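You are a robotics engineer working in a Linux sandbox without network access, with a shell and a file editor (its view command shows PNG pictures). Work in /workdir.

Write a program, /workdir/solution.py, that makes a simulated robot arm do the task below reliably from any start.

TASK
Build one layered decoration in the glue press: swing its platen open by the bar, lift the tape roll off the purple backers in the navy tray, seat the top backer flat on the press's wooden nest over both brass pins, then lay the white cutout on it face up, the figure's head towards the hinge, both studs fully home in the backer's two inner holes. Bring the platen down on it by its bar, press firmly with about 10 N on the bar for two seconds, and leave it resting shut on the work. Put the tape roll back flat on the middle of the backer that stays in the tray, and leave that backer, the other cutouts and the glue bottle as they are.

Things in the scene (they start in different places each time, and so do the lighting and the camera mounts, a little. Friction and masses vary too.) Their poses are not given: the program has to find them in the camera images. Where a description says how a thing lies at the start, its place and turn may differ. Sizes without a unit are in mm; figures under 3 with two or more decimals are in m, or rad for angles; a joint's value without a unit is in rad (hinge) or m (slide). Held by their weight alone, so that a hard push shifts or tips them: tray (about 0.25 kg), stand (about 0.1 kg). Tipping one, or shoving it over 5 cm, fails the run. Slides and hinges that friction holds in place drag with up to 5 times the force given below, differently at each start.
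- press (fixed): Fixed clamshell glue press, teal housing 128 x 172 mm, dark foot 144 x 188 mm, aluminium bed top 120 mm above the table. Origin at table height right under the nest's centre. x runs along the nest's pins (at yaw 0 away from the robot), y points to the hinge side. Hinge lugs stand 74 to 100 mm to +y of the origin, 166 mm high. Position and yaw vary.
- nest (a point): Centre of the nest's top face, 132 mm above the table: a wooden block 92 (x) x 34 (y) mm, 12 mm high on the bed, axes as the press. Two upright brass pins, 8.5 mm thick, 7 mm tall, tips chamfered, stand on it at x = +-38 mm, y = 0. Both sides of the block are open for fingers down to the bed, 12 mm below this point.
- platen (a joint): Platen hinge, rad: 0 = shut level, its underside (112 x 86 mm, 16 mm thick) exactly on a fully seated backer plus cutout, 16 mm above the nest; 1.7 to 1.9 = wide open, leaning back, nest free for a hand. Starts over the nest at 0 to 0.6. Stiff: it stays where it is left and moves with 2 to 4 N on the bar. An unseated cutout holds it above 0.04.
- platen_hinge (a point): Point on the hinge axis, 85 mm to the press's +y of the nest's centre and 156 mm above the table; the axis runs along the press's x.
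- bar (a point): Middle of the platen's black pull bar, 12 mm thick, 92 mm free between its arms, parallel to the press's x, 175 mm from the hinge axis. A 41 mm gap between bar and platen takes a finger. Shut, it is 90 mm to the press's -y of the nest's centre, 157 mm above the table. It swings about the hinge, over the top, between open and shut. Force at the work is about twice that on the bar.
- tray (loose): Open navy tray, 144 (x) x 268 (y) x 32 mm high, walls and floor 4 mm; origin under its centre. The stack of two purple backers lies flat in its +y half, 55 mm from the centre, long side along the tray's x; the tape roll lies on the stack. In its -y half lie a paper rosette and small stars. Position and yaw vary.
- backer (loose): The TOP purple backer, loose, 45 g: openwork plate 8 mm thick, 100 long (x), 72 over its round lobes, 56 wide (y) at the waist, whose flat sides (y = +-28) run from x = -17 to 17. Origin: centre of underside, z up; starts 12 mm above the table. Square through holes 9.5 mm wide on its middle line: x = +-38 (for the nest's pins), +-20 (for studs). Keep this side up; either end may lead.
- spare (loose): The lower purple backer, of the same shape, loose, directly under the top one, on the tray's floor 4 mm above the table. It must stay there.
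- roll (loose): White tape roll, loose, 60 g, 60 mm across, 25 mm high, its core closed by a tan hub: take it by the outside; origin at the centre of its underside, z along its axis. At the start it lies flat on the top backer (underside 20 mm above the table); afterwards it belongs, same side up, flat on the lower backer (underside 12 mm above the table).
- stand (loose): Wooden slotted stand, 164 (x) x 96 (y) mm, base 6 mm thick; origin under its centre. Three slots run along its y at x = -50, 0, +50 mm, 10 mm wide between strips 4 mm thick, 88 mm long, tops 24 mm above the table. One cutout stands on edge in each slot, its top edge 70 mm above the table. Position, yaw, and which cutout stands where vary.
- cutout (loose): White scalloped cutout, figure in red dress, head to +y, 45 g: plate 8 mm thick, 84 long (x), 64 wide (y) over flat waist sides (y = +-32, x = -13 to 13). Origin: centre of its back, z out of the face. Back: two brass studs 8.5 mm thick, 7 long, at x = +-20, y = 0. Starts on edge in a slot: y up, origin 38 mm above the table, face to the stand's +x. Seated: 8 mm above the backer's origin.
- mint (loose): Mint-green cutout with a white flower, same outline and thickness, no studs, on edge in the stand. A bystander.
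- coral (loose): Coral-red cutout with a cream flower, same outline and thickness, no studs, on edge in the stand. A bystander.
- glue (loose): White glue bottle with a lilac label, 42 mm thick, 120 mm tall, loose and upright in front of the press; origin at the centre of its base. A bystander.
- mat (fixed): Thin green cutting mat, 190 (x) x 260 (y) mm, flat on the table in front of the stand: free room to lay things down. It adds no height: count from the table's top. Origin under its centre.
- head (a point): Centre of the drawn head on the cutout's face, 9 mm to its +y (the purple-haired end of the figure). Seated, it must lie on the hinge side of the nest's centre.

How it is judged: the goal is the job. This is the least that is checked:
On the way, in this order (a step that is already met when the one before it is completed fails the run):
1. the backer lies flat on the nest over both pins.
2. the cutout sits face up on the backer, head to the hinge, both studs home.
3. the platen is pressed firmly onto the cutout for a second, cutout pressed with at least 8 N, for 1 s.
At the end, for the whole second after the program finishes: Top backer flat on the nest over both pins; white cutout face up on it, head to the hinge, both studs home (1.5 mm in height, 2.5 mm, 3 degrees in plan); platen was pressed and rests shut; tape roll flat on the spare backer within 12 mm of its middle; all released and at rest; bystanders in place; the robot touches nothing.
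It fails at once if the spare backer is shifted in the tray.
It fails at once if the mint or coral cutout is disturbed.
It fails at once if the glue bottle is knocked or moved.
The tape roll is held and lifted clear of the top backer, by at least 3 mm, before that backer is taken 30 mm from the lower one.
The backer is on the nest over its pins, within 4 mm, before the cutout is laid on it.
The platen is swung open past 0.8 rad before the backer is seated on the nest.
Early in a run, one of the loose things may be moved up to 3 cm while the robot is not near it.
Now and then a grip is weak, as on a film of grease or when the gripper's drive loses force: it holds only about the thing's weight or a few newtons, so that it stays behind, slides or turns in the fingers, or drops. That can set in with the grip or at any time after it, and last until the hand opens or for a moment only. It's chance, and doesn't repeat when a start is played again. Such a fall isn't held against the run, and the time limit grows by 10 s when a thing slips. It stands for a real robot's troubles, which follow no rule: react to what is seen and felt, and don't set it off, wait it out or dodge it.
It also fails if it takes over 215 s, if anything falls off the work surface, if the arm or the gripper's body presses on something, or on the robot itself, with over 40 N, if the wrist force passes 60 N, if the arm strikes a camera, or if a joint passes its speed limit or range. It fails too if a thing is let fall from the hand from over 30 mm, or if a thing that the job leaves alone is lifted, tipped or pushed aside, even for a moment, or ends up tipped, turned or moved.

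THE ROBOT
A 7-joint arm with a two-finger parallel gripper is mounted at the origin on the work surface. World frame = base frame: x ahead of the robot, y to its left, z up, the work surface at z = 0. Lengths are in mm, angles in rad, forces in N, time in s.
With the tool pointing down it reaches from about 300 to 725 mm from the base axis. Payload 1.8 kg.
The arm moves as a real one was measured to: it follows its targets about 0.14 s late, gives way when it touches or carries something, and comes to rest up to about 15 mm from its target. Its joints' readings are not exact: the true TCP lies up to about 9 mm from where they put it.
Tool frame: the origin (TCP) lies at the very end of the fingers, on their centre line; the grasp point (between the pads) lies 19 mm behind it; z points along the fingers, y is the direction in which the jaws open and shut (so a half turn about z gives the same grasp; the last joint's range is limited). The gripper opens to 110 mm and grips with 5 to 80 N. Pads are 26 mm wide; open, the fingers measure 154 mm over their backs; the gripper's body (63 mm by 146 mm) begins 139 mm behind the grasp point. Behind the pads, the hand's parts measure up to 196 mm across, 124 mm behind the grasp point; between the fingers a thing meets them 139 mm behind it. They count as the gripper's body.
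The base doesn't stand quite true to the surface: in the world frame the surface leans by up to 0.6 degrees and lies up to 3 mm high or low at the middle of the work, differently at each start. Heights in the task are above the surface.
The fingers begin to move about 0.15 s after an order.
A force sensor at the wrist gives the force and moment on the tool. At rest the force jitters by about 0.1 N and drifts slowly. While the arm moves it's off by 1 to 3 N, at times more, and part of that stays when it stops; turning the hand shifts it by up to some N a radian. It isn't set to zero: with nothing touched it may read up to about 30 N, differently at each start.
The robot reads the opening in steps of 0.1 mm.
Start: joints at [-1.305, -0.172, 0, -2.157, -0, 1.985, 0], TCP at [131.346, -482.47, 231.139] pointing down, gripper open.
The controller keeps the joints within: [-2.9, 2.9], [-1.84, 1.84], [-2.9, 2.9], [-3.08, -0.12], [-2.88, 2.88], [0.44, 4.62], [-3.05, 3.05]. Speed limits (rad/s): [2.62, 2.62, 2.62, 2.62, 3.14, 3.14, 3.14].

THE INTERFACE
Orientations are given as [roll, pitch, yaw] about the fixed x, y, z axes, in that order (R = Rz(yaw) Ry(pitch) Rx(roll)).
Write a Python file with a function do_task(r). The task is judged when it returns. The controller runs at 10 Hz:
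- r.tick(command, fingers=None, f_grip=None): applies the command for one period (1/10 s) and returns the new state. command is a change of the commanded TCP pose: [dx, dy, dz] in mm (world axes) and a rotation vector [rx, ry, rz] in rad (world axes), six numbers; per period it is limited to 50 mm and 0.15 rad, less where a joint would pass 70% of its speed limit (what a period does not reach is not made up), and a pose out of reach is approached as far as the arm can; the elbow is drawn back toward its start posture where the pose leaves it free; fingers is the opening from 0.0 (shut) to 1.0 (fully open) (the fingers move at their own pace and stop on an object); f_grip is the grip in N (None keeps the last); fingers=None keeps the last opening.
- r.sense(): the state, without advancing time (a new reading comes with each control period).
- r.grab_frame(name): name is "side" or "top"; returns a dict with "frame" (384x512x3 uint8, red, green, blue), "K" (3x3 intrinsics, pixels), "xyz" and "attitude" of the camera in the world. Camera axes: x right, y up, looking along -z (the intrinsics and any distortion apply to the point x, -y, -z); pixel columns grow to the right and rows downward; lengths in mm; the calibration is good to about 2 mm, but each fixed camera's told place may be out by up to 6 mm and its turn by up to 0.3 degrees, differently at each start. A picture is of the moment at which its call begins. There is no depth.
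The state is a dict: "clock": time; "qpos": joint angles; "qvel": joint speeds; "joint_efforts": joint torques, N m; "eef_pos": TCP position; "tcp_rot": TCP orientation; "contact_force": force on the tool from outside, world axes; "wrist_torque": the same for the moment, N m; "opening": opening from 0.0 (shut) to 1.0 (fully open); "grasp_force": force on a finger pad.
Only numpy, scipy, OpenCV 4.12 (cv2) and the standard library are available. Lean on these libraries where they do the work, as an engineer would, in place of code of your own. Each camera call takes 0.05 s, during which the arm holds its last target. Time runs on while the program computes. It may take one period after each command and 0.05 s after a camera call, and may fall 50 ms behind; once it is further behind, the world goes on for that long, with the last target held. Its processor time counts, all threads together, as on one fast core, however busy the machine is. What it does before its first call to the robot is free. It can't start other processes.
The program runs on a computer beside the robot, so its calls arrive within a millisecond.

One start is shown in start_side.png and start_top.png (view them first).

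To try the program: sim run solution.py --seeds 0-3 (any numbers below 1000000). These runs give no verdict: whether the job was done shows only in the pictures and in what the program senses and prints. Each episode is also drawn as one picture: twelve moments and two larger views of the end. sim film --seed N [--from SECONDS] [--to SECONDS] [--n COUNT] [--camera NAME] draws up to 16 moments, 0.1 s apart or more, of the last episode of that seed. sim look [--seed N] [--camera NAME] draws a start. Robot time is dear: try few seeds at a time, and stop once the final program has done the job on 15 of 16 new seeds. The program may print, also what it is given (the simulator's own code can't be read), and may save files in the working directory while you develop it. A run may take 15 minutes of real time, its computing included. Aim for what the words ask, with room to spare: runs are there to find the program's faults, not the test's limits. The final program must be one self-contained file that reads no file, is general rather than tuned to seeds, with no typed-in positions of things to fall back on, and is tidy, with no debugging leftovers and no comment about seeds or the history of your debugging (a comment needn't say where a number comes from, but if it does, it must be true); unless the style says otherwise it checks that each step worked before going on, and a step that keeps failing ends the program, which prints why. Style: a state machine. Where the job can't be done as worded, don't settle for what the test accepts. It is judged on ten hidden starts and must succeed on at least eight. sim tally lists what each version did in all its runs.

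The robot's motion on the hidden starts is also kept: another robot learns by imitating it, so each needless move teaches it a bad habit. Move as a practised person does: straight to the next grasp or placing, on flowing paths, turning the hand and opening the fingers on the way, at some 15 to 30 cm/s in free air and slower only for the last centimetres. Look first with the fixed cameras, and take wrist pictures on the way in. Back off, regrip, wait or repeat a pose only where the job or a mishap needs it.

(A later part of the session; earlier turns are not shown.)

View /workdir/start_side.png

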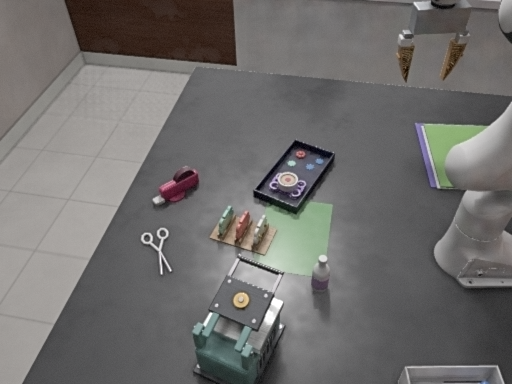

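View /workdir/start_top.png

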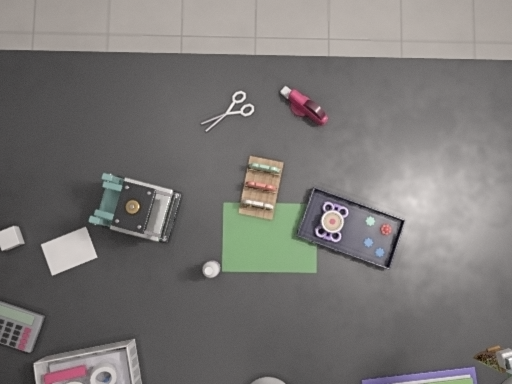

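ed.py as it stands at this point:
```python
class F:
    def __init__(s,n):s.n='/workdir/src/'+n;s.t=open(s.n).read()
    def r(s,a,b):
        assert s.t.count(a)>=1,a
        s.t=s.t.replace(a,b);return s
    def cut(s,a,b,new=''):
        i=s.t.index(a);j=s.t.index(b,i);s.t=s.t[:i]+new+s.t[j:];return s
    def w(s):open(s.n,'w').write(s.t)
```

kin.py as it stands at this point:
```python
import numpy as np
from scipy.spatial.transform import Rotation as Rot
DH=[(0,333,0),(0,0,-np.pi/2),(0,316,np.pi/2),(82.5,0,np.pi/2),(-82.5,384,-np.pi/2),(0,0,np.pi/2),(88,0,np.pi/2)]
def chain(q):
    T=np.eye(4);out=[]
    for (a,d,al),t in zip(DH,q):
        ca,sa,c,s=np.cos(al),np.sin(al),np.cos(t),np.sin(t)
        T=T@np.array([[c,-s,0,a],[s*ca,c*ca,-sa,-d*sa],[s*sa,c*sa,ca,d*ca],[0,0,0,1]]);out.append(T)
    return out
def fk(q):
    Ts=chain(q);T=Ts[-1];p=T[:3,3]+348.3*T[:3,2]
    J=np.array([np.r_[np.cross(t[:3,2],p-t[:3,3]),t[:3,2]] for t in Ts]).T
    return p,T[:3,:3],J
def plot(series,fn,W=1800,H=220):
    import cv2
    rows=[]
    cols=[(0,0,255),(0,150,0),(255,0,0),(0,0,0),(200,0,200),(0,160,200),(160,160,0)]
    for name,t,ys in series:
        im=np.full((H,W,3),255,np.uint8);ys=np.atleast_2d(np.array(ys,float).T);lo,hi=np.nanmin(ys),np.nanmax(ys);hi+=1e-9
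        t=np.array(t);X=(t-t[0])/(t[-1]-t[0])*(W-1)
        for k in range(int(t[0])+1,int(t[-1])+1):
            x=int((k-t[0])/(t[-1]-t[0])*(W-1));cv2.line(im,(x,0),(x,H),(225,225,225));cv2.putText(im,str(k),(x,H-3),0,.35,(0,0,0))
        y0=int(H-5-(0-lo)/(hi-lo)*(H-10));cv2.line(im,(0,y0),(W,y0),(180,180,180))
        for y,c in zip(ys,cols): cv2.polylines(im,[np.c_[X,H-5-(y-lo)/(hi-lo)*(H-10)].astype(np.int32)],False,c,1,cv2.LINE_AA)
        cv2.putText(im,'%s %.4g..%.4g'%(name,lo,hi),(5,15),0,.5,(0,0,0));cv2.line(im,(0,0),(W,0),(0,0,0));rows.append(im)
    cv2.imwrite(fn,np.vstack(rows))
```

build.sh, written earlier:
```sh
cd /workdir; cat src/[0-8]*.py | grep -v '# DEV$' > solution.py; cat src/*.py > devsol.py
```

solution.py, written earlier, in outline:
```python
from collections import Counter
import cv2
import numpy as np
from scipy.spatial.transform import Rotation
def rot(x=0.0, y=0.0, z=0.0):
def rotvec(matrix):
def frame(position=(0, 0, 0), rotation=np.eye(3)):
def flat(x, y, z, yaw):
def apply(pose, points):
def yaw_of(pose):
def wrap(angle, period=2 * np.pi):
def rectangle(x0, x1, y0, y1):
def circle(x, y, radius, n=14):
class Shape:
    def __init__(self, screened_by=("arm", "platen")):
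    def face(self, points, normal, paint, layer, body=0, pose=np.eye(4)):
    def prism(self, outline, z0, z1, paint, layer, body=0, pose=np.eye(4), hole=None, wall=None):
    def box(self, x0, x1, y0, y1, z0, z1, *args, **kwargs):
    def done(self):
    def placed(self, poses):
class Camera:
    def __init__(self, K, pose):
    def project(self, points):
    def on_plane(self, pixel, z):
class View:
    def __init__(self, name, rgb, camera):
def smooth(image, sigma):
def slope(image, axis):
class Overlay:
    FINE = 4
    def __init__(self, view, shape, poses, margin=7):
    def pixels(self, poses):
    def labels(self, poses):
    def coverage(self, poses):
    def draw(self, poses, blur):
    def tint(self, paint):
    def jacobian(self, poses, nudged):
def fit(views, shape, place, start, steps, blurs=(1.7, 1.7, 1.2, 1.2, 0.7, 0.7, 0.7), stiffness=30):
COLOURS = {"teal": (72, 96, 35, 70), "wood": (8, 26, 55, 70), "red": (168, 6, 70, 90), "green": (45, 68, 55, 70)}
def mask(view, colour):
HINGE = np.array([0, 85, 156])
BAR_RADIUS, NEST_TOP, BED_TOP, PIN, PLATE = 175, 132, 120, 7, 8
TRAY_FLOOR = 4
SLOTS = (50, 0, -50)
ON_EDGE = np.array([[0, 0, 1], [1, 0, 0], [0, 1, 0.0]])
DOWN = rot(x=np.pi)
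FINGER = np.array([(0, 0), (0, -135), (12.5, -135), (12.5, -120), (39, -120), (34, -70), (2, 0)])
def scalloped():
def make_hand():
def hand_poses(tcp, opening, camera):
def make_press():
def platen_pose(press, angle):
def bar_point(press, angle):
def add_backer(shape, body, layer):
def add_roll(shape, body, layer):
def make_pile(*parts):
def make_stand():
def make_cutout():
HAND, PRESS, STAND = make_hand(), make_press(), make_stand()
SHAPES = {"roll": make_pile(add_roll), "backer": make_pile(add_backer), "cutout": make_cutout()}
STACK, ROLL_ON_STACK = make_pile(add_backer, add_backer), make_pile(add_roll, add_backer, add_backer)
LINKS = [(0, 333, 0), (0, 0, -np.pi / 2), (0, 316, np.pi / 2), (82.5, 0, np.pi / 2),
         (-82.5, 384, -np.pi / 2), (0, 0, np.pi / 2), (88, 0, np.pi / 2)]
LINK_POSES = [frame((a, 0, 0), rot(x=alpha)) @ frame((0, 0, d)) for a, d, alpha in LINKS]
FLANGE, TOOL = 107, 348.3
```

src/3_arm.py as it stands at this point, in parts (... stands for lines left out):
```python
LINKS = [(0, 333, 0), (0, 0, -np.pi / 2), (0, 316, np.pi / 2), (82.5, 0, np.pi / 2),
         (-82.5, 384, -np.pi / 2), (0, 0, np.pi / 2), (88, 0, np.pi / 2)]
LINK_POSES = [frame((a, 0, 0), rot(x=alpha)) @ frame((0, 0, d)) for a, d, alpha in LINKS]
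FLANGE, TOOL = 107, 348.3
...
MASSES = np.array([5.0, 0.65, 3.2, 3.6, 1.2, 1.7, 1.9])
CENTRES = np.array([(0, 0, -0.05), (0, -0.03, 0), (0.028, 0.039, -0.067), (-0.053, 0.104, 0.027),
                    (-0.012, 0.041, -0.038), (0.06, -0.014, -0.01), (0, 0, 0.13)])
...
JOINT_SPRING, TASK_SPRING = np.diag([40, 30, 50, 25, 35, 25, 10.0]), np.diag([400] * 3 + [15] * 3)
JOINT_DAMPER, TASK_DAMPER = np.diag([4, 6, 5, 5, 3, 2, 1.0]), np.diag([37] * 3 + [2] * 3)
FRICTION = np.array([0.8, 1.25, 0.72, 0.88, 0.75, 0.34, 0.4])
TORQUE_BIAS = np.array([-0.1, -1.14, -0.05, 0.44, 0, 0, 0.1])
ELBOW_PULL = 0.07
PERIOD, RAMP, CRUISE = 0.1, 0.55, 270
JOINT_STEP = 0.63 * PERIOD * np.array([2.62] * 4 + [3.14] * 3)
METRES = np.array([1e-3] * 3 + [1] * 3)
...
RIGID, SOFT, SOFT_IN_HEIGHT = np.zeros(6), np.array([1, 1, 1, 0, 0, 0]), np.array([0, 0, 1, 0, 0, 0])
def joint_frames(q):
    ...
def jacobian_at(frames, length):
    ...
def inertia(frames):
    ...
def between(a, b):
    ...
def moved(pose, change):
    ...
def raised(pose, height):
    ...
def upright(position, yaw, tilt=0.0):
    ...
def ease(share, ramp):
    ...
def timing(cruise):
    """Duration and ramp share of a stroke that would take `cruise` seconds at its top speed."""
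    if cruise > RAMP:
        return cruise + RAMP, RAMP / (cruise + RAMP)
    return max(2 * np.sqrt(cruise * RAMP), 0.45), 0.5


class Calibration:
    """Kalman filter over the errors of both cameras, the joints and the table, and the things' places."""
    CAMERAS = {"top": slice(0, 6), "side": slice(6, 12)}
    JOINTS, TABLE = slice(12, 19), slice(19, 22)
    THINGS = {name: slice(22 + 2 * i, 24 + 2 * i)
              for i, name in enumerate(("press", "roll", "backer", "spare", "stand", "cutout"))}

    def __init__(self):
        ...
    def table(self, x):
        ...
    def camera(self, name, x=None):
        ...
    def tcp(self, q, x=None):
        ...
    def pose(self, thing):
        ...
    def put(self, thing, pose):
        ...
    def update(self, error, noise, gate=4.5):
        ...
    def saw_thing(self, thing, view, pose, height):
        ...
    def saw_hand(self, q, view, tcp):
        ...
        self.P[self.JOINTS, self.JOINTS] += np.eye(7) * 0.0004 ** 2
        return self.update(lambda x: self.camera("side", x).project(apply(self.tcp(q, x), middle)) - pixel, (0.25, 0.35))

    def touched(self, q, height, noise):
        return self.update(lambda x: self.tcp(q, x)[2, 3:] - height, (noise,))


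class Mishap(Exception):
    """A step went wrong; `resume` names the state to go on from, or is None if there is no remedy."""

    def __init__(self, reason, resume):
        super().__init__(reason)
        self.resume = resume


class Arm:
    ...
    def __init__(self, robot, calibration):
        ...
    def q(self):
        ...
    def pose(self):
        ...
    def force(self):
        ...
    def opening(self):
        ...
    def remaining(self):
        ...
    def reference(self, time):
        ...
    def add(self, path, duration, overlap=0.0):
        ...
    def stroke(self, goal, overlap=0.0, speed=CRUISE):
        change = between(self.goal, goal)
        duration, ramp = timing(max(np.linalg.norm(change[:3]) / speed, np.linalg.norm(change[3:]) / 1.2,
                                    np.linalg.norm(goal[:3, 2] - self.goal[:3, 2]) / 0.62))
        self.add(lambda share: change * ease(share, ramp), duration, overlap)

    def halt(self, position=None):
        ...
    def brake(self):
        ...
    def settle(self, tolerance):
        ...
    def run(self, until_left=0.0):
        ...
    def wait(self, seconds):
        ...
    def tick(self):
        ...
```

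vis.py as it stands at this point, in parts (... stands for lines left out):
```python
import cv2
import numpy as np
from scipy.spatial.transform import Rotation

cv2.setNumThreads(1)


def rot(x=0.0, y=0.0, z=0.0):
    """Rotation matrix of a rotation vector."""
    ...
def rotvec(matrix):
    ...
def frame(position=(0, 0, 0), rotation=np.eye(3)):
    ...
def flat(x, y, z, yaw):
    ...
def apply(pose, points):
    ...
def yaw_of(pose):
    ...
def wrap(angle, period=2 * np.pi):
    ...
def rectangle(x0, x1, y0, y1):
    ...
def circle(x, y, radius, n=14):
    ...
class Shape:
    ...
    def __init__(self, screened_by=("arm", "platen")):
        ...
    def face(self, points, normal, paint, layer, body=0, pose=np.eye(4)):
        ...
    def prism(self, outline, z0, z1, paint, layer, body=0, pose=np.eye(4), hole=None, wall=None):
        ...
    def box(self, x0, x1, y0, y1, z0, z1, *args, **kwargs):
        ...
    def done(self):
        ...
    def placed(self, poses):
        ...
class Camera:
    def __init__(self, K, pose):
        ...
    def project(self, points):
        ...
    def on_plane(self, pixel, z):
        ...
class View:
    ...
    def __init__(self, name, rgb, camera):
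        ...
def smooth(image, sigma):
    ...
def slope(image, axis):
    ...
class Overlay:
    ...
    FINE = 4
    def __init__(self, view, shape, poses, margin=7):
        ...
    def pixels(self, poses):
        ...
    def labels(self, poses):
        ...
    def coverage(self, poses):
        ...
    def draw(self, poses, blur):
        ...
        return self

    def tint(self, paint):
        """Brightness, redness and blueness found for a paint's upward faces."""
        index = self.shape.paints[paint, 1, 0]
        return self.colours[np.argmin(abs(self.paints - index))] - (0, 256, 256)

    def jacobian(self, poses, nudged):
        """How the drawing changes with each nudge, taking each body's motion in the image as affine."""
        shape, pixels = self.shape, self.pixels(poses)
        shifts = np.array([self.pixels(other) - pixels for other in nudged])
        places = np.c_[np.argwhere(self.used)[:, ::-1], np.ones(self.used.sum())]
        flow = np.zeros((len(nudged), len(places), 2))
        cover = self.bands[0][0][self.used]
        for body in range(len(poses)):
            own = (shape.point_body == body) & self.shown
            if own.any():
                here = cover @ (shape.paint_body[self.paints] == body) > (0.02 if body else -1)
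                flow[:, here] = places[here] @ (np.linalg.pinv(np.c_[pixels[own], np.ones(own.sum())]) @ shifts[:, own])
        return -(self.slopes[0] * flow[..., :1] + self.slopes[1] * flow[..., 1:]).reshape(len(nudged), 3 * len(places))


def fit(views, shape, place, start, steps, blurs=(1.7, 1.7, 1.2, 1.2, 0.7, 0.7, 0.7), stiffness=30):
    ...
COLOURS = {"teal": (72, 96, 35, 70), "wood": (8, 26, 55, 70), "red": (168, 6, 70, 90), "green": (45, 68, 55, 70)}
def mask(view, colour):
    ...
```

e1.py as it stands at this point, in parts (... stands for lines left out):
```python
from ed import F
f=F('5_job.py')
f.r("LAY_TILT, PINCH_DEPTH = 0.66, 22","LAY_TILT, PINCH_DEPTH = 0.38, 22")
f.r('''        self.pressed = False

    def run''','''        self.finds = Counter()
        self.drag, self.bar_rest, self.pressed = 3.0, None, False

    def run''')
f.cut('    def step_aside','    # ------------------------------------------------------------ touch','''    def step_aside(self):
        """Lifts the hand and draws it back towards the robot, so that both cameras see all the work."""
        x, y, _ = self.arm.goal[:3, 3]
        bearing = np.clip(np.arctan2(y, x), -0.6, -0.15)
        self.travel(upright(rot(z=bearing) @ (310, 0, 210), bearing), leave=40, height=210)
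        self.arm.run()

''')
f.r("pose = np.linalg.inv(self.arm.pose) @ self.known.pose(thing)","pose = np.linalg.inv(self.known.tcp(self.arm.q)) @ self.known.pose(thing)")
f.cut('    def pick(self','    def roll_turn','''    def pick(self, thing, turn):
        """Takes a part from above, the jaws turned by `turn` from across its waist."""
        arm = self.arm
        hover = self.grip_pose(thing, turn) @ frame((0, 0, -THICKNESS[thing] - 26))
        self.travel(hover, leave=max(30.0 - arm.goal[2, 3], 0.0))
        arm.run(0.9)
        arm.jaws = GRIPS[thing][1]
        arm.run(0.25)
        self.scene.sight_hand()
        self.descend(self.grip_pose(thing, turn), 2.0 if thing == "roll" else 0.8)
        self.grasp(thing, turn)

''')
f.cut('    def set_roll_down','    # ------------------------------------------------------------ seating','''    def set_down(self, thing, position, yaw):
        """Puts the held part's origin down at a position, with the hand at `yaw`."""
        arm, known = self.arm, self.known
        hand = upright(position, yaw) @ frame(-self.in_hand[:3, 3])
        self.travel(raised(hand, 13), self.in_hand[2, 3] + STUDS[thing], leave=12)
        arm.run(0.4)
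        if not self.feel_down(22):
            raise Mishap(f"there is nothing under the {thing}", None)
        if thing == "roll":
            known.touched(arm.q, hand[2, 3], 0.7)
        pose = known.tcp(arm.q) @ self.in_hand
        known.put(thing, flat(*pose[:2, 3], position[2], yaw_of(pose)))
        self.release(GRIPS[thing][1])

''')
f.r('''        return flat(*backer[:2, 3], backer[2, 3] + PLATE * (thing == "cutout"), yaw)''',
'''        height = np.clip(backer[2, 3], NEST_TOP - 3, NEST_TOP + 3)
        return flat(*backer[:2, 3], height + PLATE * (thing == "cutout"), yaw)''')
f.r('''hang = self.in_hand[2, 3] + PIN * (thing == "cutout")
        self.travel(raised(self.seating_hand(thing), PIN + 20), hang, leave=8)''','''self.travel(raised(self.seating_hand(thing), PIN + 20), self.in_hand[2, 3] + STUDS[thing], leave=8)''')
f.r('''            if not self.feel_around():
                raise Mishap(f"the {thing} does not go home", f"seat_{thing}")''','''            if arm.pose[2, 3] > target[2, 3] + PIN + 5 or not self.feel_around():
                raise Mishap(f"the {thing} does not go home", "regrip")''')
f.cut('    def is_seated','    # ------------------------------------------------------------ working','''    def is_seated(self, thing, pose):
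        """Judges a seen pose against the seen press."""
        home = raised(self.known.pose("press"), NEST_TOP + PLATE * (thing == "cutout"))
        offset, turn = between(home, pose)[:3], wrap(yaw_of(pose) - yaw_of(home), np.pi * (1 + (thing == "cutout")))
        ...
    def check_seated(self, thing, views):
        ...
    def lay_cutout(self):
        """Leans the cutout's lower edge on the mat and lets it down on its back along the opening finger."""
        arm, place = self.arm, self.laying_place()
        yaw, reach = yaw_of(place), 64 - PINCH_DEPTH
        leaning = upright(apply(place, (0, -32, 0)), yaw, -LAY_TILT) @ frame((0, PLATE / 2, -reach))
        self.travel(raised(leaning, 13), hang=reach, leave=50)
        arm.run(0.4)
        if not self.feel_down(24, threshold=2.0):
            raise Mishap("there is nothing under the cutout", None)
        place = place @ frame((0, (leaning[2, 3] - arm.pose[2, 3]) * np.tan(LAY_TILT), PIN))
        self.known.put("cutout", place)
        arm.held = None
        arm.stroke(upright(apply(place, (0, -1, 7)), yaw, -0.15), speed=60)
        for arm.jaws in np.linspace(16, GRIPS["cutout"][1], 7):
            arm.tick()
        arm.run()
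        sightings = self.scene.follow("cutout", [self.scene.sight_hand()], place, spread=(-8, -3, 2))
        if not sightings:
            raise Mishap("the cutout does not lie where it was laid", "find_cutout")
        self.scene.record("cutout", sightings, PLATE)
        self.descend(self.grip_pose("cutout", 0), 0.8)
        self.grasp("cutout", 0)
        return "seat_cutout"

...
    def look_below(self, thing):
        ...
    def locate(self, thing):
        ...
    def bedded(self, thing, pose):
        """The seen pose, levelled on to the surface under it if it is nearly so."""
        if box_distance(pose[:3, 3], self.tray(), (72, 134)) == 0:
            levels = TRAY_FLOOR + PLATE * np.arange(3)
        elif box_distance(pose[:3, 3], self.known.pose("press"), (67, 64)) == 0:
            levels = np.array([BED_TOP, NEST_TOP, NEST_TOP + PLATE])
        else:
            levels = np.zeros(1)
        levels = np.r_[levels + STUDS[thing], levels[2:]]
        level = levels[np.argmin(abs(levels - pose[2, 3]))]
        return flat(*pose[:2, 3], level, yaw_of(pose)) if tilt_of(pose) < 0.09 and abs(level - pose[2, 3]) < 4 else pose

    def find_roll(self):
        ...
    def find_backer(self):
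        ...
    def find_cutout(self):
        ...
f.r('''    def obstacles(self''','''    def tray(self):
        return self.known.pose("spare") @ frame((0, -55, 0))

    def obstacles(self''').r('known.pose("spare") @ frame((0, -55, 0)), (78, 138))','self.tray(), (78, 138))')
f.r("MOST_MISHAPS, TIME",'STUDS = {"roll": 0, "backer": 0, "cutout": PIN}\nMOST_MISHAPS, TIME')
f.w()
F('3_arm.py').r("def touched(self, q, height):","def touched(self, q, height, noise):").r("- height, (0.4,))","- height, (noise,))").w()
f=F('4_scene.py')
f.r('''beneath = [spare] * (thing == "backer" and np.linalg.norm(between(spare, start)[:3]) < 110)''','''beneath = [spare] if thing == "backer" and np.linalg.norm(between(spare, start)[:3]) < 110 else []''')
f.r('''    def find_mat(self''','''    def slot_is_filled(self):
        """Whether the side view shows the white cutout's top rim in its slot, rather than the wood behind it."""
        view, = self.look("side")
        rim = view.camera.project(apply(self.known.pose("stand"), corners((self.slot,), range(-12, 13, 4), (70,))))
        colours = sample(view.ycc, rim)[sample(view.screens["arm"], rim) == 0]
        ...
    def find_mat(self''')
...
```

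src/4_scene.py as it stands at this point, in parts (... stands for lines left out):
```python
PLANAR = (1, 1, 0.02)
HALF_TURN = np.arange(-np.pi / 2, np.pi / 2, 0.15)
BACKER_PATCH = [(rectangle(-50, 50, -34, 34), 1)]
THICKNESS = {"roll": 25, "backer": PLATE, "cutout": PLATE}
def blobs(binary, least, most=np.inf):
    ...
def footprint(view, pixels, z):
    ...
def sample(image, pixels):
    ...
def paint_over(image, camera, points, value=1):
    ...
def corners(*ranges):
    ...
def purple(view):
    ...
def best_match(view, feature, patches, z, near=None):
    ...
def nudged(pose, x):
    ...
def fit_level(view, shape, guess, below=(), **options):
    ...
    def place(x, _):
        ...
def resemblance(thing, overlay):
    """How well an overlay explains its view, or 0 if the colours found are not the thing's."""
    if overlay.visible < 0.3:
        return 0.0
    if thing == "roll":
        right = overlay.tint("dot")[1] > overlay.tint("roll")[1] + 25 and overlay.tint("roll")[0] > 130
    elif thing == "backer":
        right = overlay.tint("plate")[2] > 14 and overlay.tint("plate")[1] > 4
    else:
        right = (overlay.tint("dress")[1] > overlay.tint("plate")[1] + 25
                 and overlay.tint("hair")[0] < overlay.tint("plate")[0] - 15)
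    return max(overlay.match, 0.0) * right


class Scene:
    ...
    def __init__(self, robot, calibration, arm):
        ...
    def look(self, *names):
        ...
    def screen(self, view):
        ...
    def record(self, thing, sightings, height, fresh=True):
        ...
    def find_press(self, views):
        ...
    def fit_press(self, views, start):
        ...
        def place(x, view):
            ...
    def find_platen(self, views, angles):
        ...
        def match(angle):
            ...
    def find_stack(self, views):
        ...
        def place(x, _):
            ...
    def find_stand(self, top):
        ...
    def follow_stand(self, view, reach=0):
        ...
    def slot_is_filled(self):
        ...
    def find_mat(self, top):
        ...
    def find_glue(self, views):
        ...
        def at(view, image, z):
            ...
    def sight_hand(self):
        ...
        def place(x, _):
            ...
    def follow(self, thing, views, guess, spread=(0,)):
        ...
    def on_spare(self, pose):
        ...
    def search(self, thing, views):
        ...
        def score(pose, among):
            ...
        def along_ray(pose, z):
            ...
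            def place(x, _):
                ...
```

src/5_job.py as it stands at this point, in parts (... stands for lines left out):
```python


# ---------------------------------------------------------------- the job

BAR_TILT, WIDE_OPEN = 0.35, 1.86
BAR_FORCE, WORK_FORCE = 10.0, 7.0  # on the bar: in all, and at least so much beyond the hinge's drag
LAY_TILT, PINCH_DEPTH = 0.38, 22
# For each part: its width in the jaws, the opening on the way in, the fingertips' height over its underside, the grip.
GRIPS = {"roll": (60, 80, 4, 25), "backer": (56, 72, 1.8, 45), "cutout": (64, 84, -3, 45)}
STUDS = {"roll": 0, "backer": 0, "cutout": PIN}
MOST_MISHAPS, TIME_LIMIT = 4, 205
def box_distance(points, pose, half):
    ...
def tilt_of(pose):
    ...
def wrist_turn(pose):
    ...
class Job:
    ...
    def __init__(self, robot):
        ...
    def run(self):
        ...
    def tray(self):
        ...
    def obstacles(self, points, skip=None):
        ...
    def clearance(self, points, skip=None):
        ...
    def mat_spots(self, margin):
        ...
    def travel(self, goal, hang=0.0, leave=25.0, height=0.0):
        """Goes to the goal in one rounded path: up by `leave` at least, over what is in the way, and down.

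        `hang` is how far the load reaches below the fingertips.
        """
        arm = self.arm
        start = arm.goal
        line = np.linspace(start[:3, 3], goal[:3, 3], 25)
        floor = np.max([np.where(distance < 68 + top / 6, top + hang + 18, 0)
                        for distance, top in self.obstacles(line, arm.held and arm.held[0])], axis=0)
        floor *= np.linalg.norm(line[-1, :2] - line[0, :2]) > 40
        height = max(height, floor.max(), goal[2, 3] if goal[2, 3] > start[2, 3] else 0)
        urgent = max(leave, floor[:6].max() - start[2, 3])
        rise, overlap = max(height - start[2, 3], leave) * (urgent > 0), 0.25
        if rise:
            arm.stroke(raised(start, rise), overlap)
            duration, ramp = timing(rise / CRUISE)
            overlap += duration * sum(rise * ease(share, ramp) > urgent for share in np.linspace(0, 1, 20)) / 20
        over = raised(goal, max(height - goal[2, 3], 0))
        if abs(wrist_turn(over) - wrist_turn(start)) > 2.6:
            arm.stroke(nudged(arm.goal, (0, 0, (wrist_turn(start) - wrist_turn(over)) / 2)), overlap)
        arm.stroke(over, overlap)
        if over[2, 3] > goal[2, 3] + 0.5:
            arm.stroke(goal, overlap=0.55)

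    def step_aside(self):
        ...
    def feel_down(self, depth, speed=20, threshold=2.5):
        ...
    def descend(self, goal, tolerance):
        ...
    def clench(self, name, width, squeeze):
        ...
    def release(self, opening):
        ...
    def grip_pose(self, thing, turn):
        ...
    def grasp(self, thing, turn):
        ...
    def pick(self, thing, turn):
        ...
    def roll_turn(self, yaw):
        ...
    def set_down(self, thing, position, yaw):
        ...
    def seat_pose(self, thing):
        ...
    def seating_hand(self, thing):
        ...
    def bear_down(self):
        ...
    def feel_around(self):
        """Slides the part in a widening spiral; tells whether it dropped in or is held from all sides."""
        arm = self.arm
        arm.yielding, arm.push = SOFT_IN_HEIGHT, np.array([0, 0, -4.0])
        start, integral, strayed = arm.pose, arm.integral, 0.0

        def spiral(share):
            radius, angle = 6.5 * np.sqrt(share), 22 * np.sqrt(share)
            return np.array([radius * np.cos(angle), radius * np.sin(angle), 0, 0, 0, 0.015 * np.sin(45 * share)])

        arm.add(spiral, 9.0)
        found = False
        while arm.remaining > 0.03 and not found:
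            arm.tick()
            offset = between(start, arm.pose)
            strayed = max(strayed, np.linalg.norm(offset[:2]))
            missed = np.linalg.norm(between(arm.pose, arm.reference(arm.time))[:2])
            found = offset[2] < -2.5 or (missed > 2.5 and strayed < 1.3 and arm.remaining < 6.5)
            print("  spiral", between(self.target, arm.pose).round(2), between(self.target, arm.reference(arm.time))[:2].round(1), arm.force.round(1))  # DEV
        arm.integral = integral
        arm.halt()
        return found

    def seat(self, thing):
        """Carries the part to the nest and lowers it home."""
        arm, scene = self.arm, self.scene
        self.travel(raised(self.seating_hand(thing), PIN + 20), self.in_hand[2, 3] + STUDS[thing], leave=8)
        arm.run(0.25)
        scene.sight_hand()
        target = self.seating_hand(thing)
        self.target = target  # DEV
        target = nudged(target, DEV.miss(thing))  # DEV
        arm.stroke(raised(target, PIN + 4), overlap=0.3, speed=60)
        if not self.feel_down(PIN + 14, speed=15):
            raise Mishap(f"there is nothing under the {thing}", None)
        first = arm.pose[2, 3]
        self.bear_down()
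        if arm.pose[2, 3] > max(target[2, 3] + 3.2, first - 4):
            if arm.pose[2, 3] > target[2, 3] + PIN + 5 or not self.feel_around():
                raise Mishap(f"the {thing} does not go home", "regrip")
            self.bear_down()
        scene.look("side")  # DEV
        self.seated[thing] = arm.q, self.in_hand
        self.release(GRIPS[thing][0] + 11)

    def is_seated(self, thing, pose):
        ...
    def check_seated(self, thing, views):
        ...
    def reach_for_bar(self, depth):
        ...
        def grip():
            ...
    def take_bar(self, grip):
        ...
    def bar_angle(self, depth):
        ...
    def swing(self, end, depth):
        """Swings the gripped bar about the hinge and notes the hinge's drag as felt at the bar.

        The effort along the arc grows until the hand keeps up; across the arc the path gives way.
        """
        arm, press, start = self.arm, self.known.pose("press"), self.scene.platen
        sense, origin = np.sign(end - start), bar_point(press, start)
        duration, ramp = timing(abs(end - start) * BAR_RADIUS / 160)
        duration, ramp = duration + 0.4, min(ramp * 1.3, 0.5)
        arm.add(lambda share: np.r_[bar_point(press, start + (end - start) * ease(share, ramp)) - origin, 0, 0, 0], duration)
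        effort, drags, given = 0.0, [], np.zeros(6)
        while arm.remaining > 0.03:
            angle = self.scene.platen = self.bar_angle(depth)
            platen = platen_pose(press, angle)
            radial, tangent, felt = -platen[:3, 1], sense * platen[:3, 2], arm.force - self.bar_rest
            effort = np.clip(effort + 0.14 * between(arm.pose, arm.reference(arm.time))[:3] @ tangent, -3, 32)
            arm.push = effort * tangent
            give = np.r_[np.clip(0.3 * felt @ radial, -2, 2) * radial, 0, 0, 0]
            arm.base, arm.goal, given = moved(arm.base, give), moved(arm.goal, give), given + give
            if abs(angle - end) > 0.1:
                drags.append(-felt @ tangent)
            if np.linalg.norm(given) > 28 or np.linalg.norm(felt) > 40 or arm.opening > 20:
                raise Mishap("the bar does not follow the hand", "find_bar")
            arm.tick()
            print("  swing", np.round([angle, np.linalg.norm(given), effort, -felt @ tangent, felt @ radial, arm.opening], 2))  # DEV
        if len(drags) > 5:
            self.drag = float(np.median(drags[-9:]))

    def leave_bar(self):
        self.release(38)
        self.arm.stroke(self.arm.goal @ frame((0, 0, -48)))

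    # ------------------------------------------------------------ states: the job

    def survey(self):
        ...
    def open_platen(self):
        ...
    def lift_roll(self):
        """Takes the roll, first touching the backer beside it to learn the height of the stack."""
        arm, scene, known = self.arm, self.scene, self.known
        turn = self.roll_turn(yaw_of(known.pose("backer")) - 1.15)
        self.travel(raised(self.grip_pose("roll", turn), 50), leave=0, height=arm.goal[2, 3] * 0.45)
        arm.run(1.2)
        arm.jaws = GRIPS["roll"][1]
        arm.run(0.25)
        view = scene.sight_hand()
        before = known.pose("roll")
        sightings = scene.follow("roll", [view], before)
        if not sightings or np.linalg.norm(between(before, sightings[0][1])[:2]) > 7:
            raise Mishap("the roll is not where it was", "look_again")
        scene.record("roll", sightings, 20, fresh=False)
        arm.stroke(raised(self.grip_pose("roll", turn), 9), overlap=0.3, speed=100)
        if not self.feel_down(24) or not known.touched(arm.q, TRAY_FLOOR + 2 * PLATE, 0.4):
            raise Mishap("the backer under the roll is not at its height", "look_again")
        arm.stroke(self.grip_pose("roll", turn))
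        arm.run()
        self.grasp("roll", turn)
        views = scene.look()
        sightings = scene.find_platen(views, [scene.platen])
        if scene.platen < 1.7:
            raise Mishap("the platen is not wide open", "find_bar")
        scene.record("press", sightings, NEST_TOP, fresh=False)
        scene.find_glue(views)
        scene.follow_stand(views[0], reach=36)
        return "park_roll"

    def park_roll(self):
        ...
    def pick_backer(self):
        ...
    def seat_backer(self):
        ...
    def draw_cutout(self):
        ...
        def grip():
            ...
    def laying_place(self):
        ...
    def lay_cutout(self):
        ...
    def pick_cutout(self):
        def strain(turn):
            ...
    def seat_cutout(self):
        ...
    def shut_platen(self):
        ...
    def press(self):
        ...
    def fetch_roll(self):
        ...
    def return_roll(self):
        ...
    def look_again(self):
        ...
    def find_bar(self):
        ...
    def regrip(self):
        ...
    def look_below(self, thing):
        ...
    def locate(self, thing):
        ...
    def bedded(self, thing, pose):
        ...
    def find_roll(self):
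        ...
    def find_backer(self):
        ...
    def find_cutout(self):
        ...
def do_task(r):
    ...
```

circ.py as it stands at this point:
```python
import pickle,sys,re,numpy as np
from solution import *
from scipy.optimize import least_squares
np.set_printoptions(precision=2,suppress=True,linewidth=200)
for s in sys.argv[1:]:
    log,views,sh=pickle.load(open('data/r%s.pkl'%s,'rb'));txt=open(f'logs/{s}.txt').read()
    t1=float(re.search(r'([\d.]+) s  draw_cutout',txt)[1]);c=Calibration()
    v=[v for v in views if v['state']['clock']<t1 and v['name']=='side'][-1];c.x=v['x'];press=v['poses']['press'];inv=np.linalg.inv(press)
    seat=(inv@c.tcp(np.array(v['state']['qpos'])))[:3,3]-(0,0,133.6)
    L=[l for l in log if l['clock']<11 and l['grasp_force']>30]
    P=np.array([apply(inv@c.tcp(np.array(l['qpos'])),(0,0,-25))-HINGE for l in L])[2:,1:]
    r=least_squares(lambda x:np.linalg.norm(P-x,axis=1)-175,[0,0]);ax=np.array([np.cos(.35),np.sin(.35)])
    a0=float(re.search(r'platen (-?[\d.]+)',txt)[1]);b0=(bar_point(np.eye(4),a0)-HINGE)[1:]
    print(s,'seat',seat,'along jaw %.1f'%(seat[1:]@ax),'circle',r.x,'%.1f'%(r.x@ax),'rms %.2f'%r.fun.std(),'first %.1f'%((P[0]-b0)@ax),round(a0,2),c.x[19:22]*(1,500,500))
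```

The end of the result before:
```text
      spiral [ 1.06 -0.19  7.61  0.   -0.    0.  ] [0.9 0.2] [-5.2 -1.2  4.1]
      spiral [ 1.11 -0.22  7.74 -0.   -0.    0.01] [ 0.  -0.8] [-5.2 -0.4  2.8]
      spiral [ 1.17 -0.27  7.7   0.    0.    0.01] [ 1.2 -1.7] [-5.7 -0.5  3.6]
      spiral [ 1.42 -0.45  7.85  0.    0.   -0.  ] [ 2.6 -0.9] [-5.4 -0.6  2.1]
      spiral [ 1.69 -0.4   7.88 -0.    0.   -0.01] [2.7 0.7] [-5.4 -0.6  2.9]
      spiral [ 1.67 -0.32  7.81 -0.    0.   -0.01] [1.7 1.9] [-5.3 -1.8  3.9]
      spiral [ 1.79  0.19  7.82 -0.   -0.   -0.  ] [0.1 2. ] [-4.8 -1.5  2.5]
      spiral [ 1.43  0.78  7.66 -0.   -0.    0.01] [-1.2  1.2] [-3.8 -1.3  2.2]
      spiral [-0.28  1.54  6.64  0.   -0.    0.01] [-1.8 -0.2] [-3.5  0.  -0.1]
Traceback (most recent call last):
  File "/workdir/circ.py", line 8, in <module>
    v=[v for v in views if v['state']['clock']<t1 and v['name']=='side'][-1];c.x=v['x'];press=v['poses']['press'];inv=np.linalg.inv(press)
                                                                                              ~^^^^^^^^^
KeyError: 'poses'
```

```bash
cd /workdir && python3 circ.py 1 2 3 4 5
```

```text
1 seat [ 0.14 -0.76  0.71] along jaw -0.5 circle [1.16 3.31] 2.2 rms 0.46 first -0.9 0.41 [ 0.8   0.87 -0.01]
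2 seat [0.18 0.23 1.84] along jaw 0.8 circle [2.   4.76] 3.5 rms 0.63 first 0.4 0.01 [ 0.2  -0.71  0.88]
3 seat [0.44 1.47 4.22] along jaw 2.8 circle [3.43 7.08] 5.6 rms 0.41 first 1.1 0.24 [0.74 2.01 0.08]
4 seat [-1.7   2.29  1.06] along jaw 2.5 circle [3.32 2.85] 4.1 rms 0.81 first -1.3 0.47 [-1.5   2.4   0.31]
5 seat [-0.4   0.96  4.32] along jaw 2.4 circle [3.03 3.01] 3.9 rms 0.75 first 1.0 0.56 [ 0.77 -0.35 -0.33]
```

```bash
cd /workdir && for s in 1 2 3 4 5; do ./L $s | grep "  press " | sed -n '1p;3p;5p;7p;9p;$p' | tr '\n' '|' | sed 's/ \+/ /g'; echo; done
cat > e1.py <<'E'
from ed import F
f=F('3_arm.py')
f.r('''class Calibration:''','''def pace(a, b, speed=CRUISE):
    """Duration and ramp share of a stroke from pose a to pose b."""
    change = between(a, b)
    return timing(max(np.linalg.norm(change[:3]) / speed, np.linalg.norm(change[3:]) / 1.2,
                      np.linalg.norm(b[:3, 2] - a[:3, 2]) / 0.62))


def timetable(a, b, speed=CRUISE):
    """Moments in a stroke from pose a to pose b, and its progress at each."""
    (duration, ramp), shares = pace(a, b, speed), np.linspace(0, 1, 31)
    return duration * shares, np.array([ease(share, ramp) for share in shares])


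class Calibration:''')
f.cut("        duration, ramp = timing(max(np.linalg.norm(change[:3]) / speed","        self.add(lambda share: change","        duration, ramp = pace(self.goal, goal, speed)\n")
f.r('''

class Mishap''','''
    def felt_press(self, q, offset):
        """Takes in that the hand, near joints q, found the press `offset` mm further to its +y than expected."""
        def gap(x):
            return (self.tcp(q, x)[:2, 3] - x[self.THINGS["press"]]) @ self.poses["press"][:2, 1:2]

        expected = gap(self.x) - offset
        return self.update(lambda x: gap(x) - expected, (0.6,), gate=3.5)


class Mishap''')
f.w()
f=F('1_vis.py')
f.r('''    def jacobian(self''','''    def shows(self, paint):
        """Whether enough of a paint's upward faces is in view to tell their colour."""
        return self.sharp[self.used][:, self.paints == self.shape.paints[paint, 1, 0]].sum() > 14

    def jacobian(self''').w()
f=F('4_scene.py')
f.cut('        right = (overlay.tint("dress")','    return max(overlay.match','''        plate = overlay.tint("plate")
        right = (plate[0] > 110 and abs(plate[1]) < 20
                 and (not overlay.shows("dress") or overlay.tint("dress")[1] > plate[1] + 25)
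                 and (not overlay.shows("hair") or overlay.tint("hair")[0] < plate[0] - 15))
''').w()
f=F('5_job.py')
f.cut("        start = arm.goal\n        line","    def step_aside",'''        start, length = arm.goal, np.linalg.norm(between(arm.goal, goal)[:2])
        _, progress = timetable(start, goal)
        line = start[:3, 3] + progress[:, None] * between(start, goal)[:3]
        floor = (length > 40) * np.max([np.where(distance < 68 + top / 6, top + hang + 6, 0)
                                        for distance, top in self.obstacles(line, arm.held and arm.held[0])], axis=0)
        height = max(height, floor.max() + 12, goal[2, 3])
        climb = np.maximum((floor - start[2, 3]) * (progress * length > 12), leave * (progress * length > 2))
        rise = max(height - start[2, 3], leave) * (max(climb.max(), leave) > 0)
        top, over = raised(start, rise), raised(goal, height - goal[2, 3])
        times, progress_across = timetable(top, over)
        times, across = np.interp(progress, progress_across, times), times[-1]
        overlap = 0.25
        if rise:
            arm.stroke(top, overlap, LIFTING)
            moments, risen = timetable(start, top, LIFTING)
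            overlap = moments[-1] - max(np.max(np.interp(climb, rise * risen, moments) - times), 0.1)
        if abs(wrist_turn(over) - wrist_turn(start)) > 2.6:
            arm.stroke(nudged(top, (0, 0, (wrist_turn(start) - wrist_turn(over)) / 2)), overlap)
        arm.stroke(over, overlap)
        if height > goal[2, 3] + 0.5:
            moments, sunk = timetable(over, goal, LIFTING)
            above = (floor - goal[2, 3]) * ((1 - progress) * length > 12)
            after = max(np.max(np.interp(above, (height - goal[2, 3]) * sunk, moments) + times - across), 0.2)
            arm.stroke(goal, min(moments[-1] - after, max(across - overlap, 0.3)), LIFTING)

''')
f.r("BAR_TILT, WIDE_OPEN = 0.35, 1.86","LIFTING = 200\nBAR_TILT, WIDE_OPEN = 0.35, 1.86\nSWING_LEAD = 1.8  # how far to the press's +y of the bar's own arc the hand runs while opening, as measured")
f.r("NEST_TOP - 3, NEST_TOP + 3","NEST_TOP - 5, NEST_TOP + 5").r("max(target[2, 3] + 3.2, first - 4)","max(target[2, 3] + 4.2, first - 4)").r("target[2, 3] + PIN + 5 or","target[2, 3] + PIN + 6 or")
f.r("start, integral, strayed = arm.pose, arm.integral, 0.0","integral, track = arm.integral, [arm.pose[:3, 3]]")
f.cut("            offset = between(start, arm.pose)\n",'            print("  spiral"','''            track.append(arm.pose[:3, 3])
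            elapsed, play = len(track) * PERIOD, np.ptp(track, axis=0)[:2].max()
            found = track[-1][2] < track[0][2] - 2.5 or (elapsed > 2.5 and play < min(0.7 * elapsed, 3.5))
''')
f.r("effort, drags, given = 0.0, [], np.zeros(6)","effort, drags, given, self.arc = 0.0, [], np.zeros(6), []")
f.r('''            arm.tick()
            print("  swing"''','''            arm.tick()
            self.arc.append(arm.q)
            print("  swing"''')
f.r("self.drag, self.bar_rest, self.pressed = 3.0, None, False","self.drag, self.bar_rest, self.arc, self.pressed = 3.0, None, [], False")
f.r('''    def leave_bar(self):''','''    def learn_hinge(self, depth):
        """Corrects the calibration by the centre of the arc along which the bar has led the hand."""
        to_press = np.linalg.inv(self.known.pose("press"))
        arc = np.array([apply(to_press @ self.known.tcp(q), (0, 0, -depth)) - HINGE for q in self.arc])[:, 1:]
        centre = least_squares(lambda centre: np.linalg.norm(arc - centre, axis=1) - BAR_RADIUS, (0, 0))
        print("hinge", centre.x.round(2), centre.fun.std().round(2))  # DEV
        if np.linalg.norm(arc[-1] - arc[0]) > BAR_RADIUS and centre.fun.std() < 1.3:
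            self.known.felt_press(self.arc[len(arc) // 2], centre.x[0] - SWING_LEAD)

    def leave_bar(self):''')
f.r('''        scene.record("press", sightings, NEST_TOP, fresh=False)
''','''        scene.record("press", sightings, NEST_TOP, fresh=False)
        self.learn_hinge(25)
''')
f.r("place = place @ frame((0, (leaning[2, 3] - arm.pose[2, 3]) * np.tan(LAY_TILT), PIN))","place = place @ frame((0, (leaning[2, 3] - arm.pose[2, 3]) * np.tan(LAY_TILT) - FOOT_SLIP, PIN))")
f.r("apply(place, (0, -1, 7))","apply(place, (0, 2, 7))").r("spread=(-8, -3, 2)","spread=(-5, 0, 5)")
f.r("LAY_TILT, PINCH_DEPTH = 0.38, 22","LAY_TILT, PINCH_DEPTH, FOOT_SLIP = 0.38, 22, 6")
f.r("if tilt_of(pose) < 0.09 and abs(level - pose[2, 3]) < 4 else","if tilt_of(pose) < 0.16 and abs(level - pose[2, 3]) < 5 else")
f.w()
F('1_vis.py').r("from scipy.spatial","from scipy.optimize import least_squares\nfrom scipy.spatial").w()
E
python3 e1.py; sh build.sh
cat > tp.py <<'E'
from solution import *
import pickle,types,cv2
from kin import plot
log,views,sh=pickle.load(open('data/r2.pkl','rb'))
j=Job(types.SimpleNamespace(sense=lambda:log[0]));k=j.known
for n,p in views[-1]['poses'].items():k.put(n,p)
k.put('roll',flat(422,-97,0,0));j.scene.glue=np.array([354,155.])
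def go(a,b,**kw):
    j.arm.strokes=[];j.arm.base=j.arm.goal=a;j.travel(b,**kw);t=np.arange(0,j.arm.remaining+.1,.1);P=np.array([j.arm.reference(x)[:3,3] for x in t])
    print('T %.1f'%t[-1]);print(' d',np.linalg.norm(P[:,:2]-P[0,:2],axis=1).round().astype(int).tolist());print(' z',P[:,2].round().astype(int).tolist());print(' v',(np.linalg.norm(np.diff(P,axis=0),axis=1)*10).round().astype(int).tolist())
U=lambda *a:upright(a[:3],*a[3:])
go(U(422,-97,4,-.5),U(595,-220,48,0),leave=26)
go(U(595,-220,14,0),U(497,217,161,0),hang=2,leave=8)
go(U(497,217,134,0),U(528,-44,94,1.5),leave=14)
go(U(528,-44,48,1.5),U(420,-2,52,.7,-.38),hang=42,leave=50)
go(U(410,5,4,.7),U(497,217,164,0),hang=4,leave=8)
go(U(497,217,137,0),U(497,345,350,0,.35),leave=143)
go(U(480,118,184,0,.35),U(422,-97,55,-.5),leave=0)
go(U(422,-97,4,-.5),U(595,-220,29,-.5),hang=4,leave=12)
go(U(422,-97,40,-.5),U(425,-97,55,-.5),leave=0)
E
python3 tp.py
```

```text
 press [('side', ([571.4, 328.4, 0. ]), (0.233)), ('top', ([569.1, 335. , 0. ]), (0.233))]| press 5.5 [ 0. 0. -8.1] [588.8 246.7 138.4] 0.001| press 5.9 [ 0. 0. -12.1] [588.7 246.7 136.5] -0.01| press 13.2 [ 0. 0. -13.2] [588.7 246.7 136.4] -0.01| press 15.0 [ 0. 0. -11.8] [588.7 246.7 136.4] -0.01| press 13.2 [ 0. 0. -16.4] [588.5 246.7 136.4] -0.01|
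 press [('side', ([501.6, 222.7, 0. ]), (-0.201)), ('top', ([500.4, 217.6, 0. ]), (-0.201))]| press 2.7 [ 0. 0. -6.5] [478.9 134.1 148.1] 0.056| press 3.6 [ 0. 0. -10.5] [478.7 134. 144.2] 0.035| press 20.2 [ 0. 0. -10.5] [478.9 134.1 141. ] 0.016| press 13.0 [ 0. 0. -8.8] [478.8 134.2 141.1] 0.017| press 10.8 [ 0. 0. -11.8] [478.7 134.1 141. ] 0.016|
 press [('side', ([553. , 283.2, 0. ]), (0.037)), ('top', ([553.6, 277.4, 0. ]), (0.037))]| press 5.6 [ 0. 0. -8.7] [557.8 197.1 144.2] 0.035| press 6.0 [ 0. 0. -12.7] [557.8 197.1 139.7] 0.009| press 12.7 [ 0. 0. -10.9] [557.8 197.1 139.9] 0.01| press 11.8 [ 0. 0. -11.9] [557.8 197.1 139.8] 0.01| press 13.3 [ 0. 0. -13.] [557.8 197.1 139.8] 0.009|
 press [('side', ([566.1, 321.3, 0. ]), (-0.206)), ('top', ([565. , 317.2, 0. ]), (-0.206))]| press 5.7 [ 0. 0. -8.8] [550.4 240.1 141.9] 0.022| press 7.2 [ 0. 0. -12.8] [550.2 240.1 137.4] -0.004| press 15.2 [ 0. 0. -14.1] [550.2 240.1 136.7] -0.008| press 15.7 [ 0. 0. -12.3] [550.3 240.2 136.8] -0.008| press 13.1 [ 0. 0. -13.3] [550.2 240.2 136.8] -0.008|
 press [('side', ([582.2, 274. , 0. ]), (-0.109)), ('top', ([582.3, 273. , 0. ]), (-0.109))]| press 3.6 [ 0. 0. -7.] [573.7 192.4 146.5] 0.048| press 4.2 [ 0. 0. -11.] [573.6 192.3 141.9] 0.021| press 15.2 [ 0. 0. -11.8] [573.6 192.3 138.5] 0.002| press 12.4 [ 0. 0. -11.7] [573.5 192.4 138.5] 0.002| press 12.1 [ 0. 0. -16.3] [573.4 192.4 138.4] 0.002|
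T 1.9
 d [0, 0, 0, 0, 0, 4, 13, 31, 54, 81, 108, 135, 161, 184, 201, 209, 212, 212, 212, 212]
 z [4, 4, 6, 13, 25, 41, 58, 73, 83, 87, 88, 88, 88, 87, 82, 72, 60, 51, 48, 48]
 v [1, 19, 65, 120, 165, 198, 227, 256, 271, 270, 270, 265, 229, 171, 135, 121, 85, 32, 2]
T 2.6
 d [0, 0, 0, 2, 10, 25, 47, 73, 100, 127, 154, 181, 208, 235, 262, 289, 316, 343, 370, 397, 420, 436, 445, 448, 448, 448, 448]
 z [14, 14, 16, 22, 33, 50, 69, 89, 109, 129, 146, 159, 167, 170, 170, 170, 170, 170, 170, 170, 170, 170, 170, 167, 163, 161, 161]
 v [1, 17, 63, 138, 224, 294, 330, 336, 335, 322, 300, 280, 271, 270, 270, 270, 270, 270, 265, 229, 163, 88, 39, 38, 20, 1]
T 2.2
 d [0, 0, 0, 2, 8, 20, 37, 58, 79, 100, 121, 142, 163, 184, 205, 225, 243, 255, 261, 263, 263, 263, 263]
 z [134, 134, 137, 145, 156, 164, 168, 168, 168, 168, 168, 168, 168, 168, 166, 159, 147, 131, 115, 103, 96, 94, 94]
 v [1, 28, 82, 125, 147, 176, 205, 210, 210, 210, 210, 210, 210, 211, 216, 212, 198, 169, 123, 68, 20, 1]
T 2.0
 d [0, 0, 0, 0, 0, 0, 3, 9, 20, 35, 50, 66, 82, 96, 107, 113, 116, 116, 116, 116, 116]
 z [48, 48, 50, 57, 69, 85, 102, 116, 125, 129, 130, 130, 127, 119, 105, 89, 73, 61, 54, 52, 52]
 v [1, 19, 66, 120, 161, 172, 158, 143, 148, 157, 158, 160, 164, 171, 176, 161, 121, 67, 20, 1]
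T 2.4
 d [0, 0, 0, 0, 0, 0, 0, 0, 1, 5, 15, 34, 58, 85, 112, 139, 166, 191, 210, 223, 228, 229, 229, 229, 229]
 z [4, 4, 6, 12, 23, 40, 59, 79, 99, 119, 138, 154, 165, 171, 172, 172, 172, 172, 172, 172, 171, 167, 165, 164, 164]
 v [1, 17, 59, 114, 165, 195, 200, 200, 204, 221, 243, 265, 274, 270, 270, 270, 251, 197, 124, 55, 34, 28, 7, 0]
T 2.0
 d [0, 0, 0, 0, 0, 0, 0, 0, 0, 0, 1, 6, 18, 35, 57, 79, 100, 115, 124, 128, 128]
 z [137, 137, 139, 145, 156, 173, 192, 212, 232, 252, 272, 292, 312, 329, 341, 348, 350, 350, 350, 350, 350]
 v [1, 17, 59, 114, 165, 195, 200, 200, 200, 200, 207, 227, 244, 248, 236, 205, 154, 91, 35, 4]
T 1.7
 d [0, 0, 2, 10, 26, 48, 74, 101, 128, 155, 180, 201, 215, 221, 223, 223, 223, 223]
 z [184, 184, 184, 183, 182, 181, 178, 173, 163, 148, 128, 107, 87, 71, 61, 56, 55, 55]
 v [1, 23, 80, 154, 222, 263, 274, 287, 310, 323, 298, 242, 171, 103, 48, 11, 0]
T 1.9
 d [0, 0, 0, 0, 0, 3, 11, 26, 49, 75, 102, 129, 156, 180, 198, 208, 212, 212, 212, 212]
 z [4, 4, 6, 12, 24, 41, 58, 74, 85, 91, 92, 92, 90, 83, 70, 56, 42, 33, 29, 29]
 v [1, 19, 64, 119, 164, 195, 221, 250, 269, 270, 270, 269, 250, 217, 182, 141, 90, 36, 4]
T 0.5
 d [0, 0, 1, 2, 3, 3]
 z [40, 40, 43, 49, 54, 55]
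 v [1, 29, 63, 50, 10]
```

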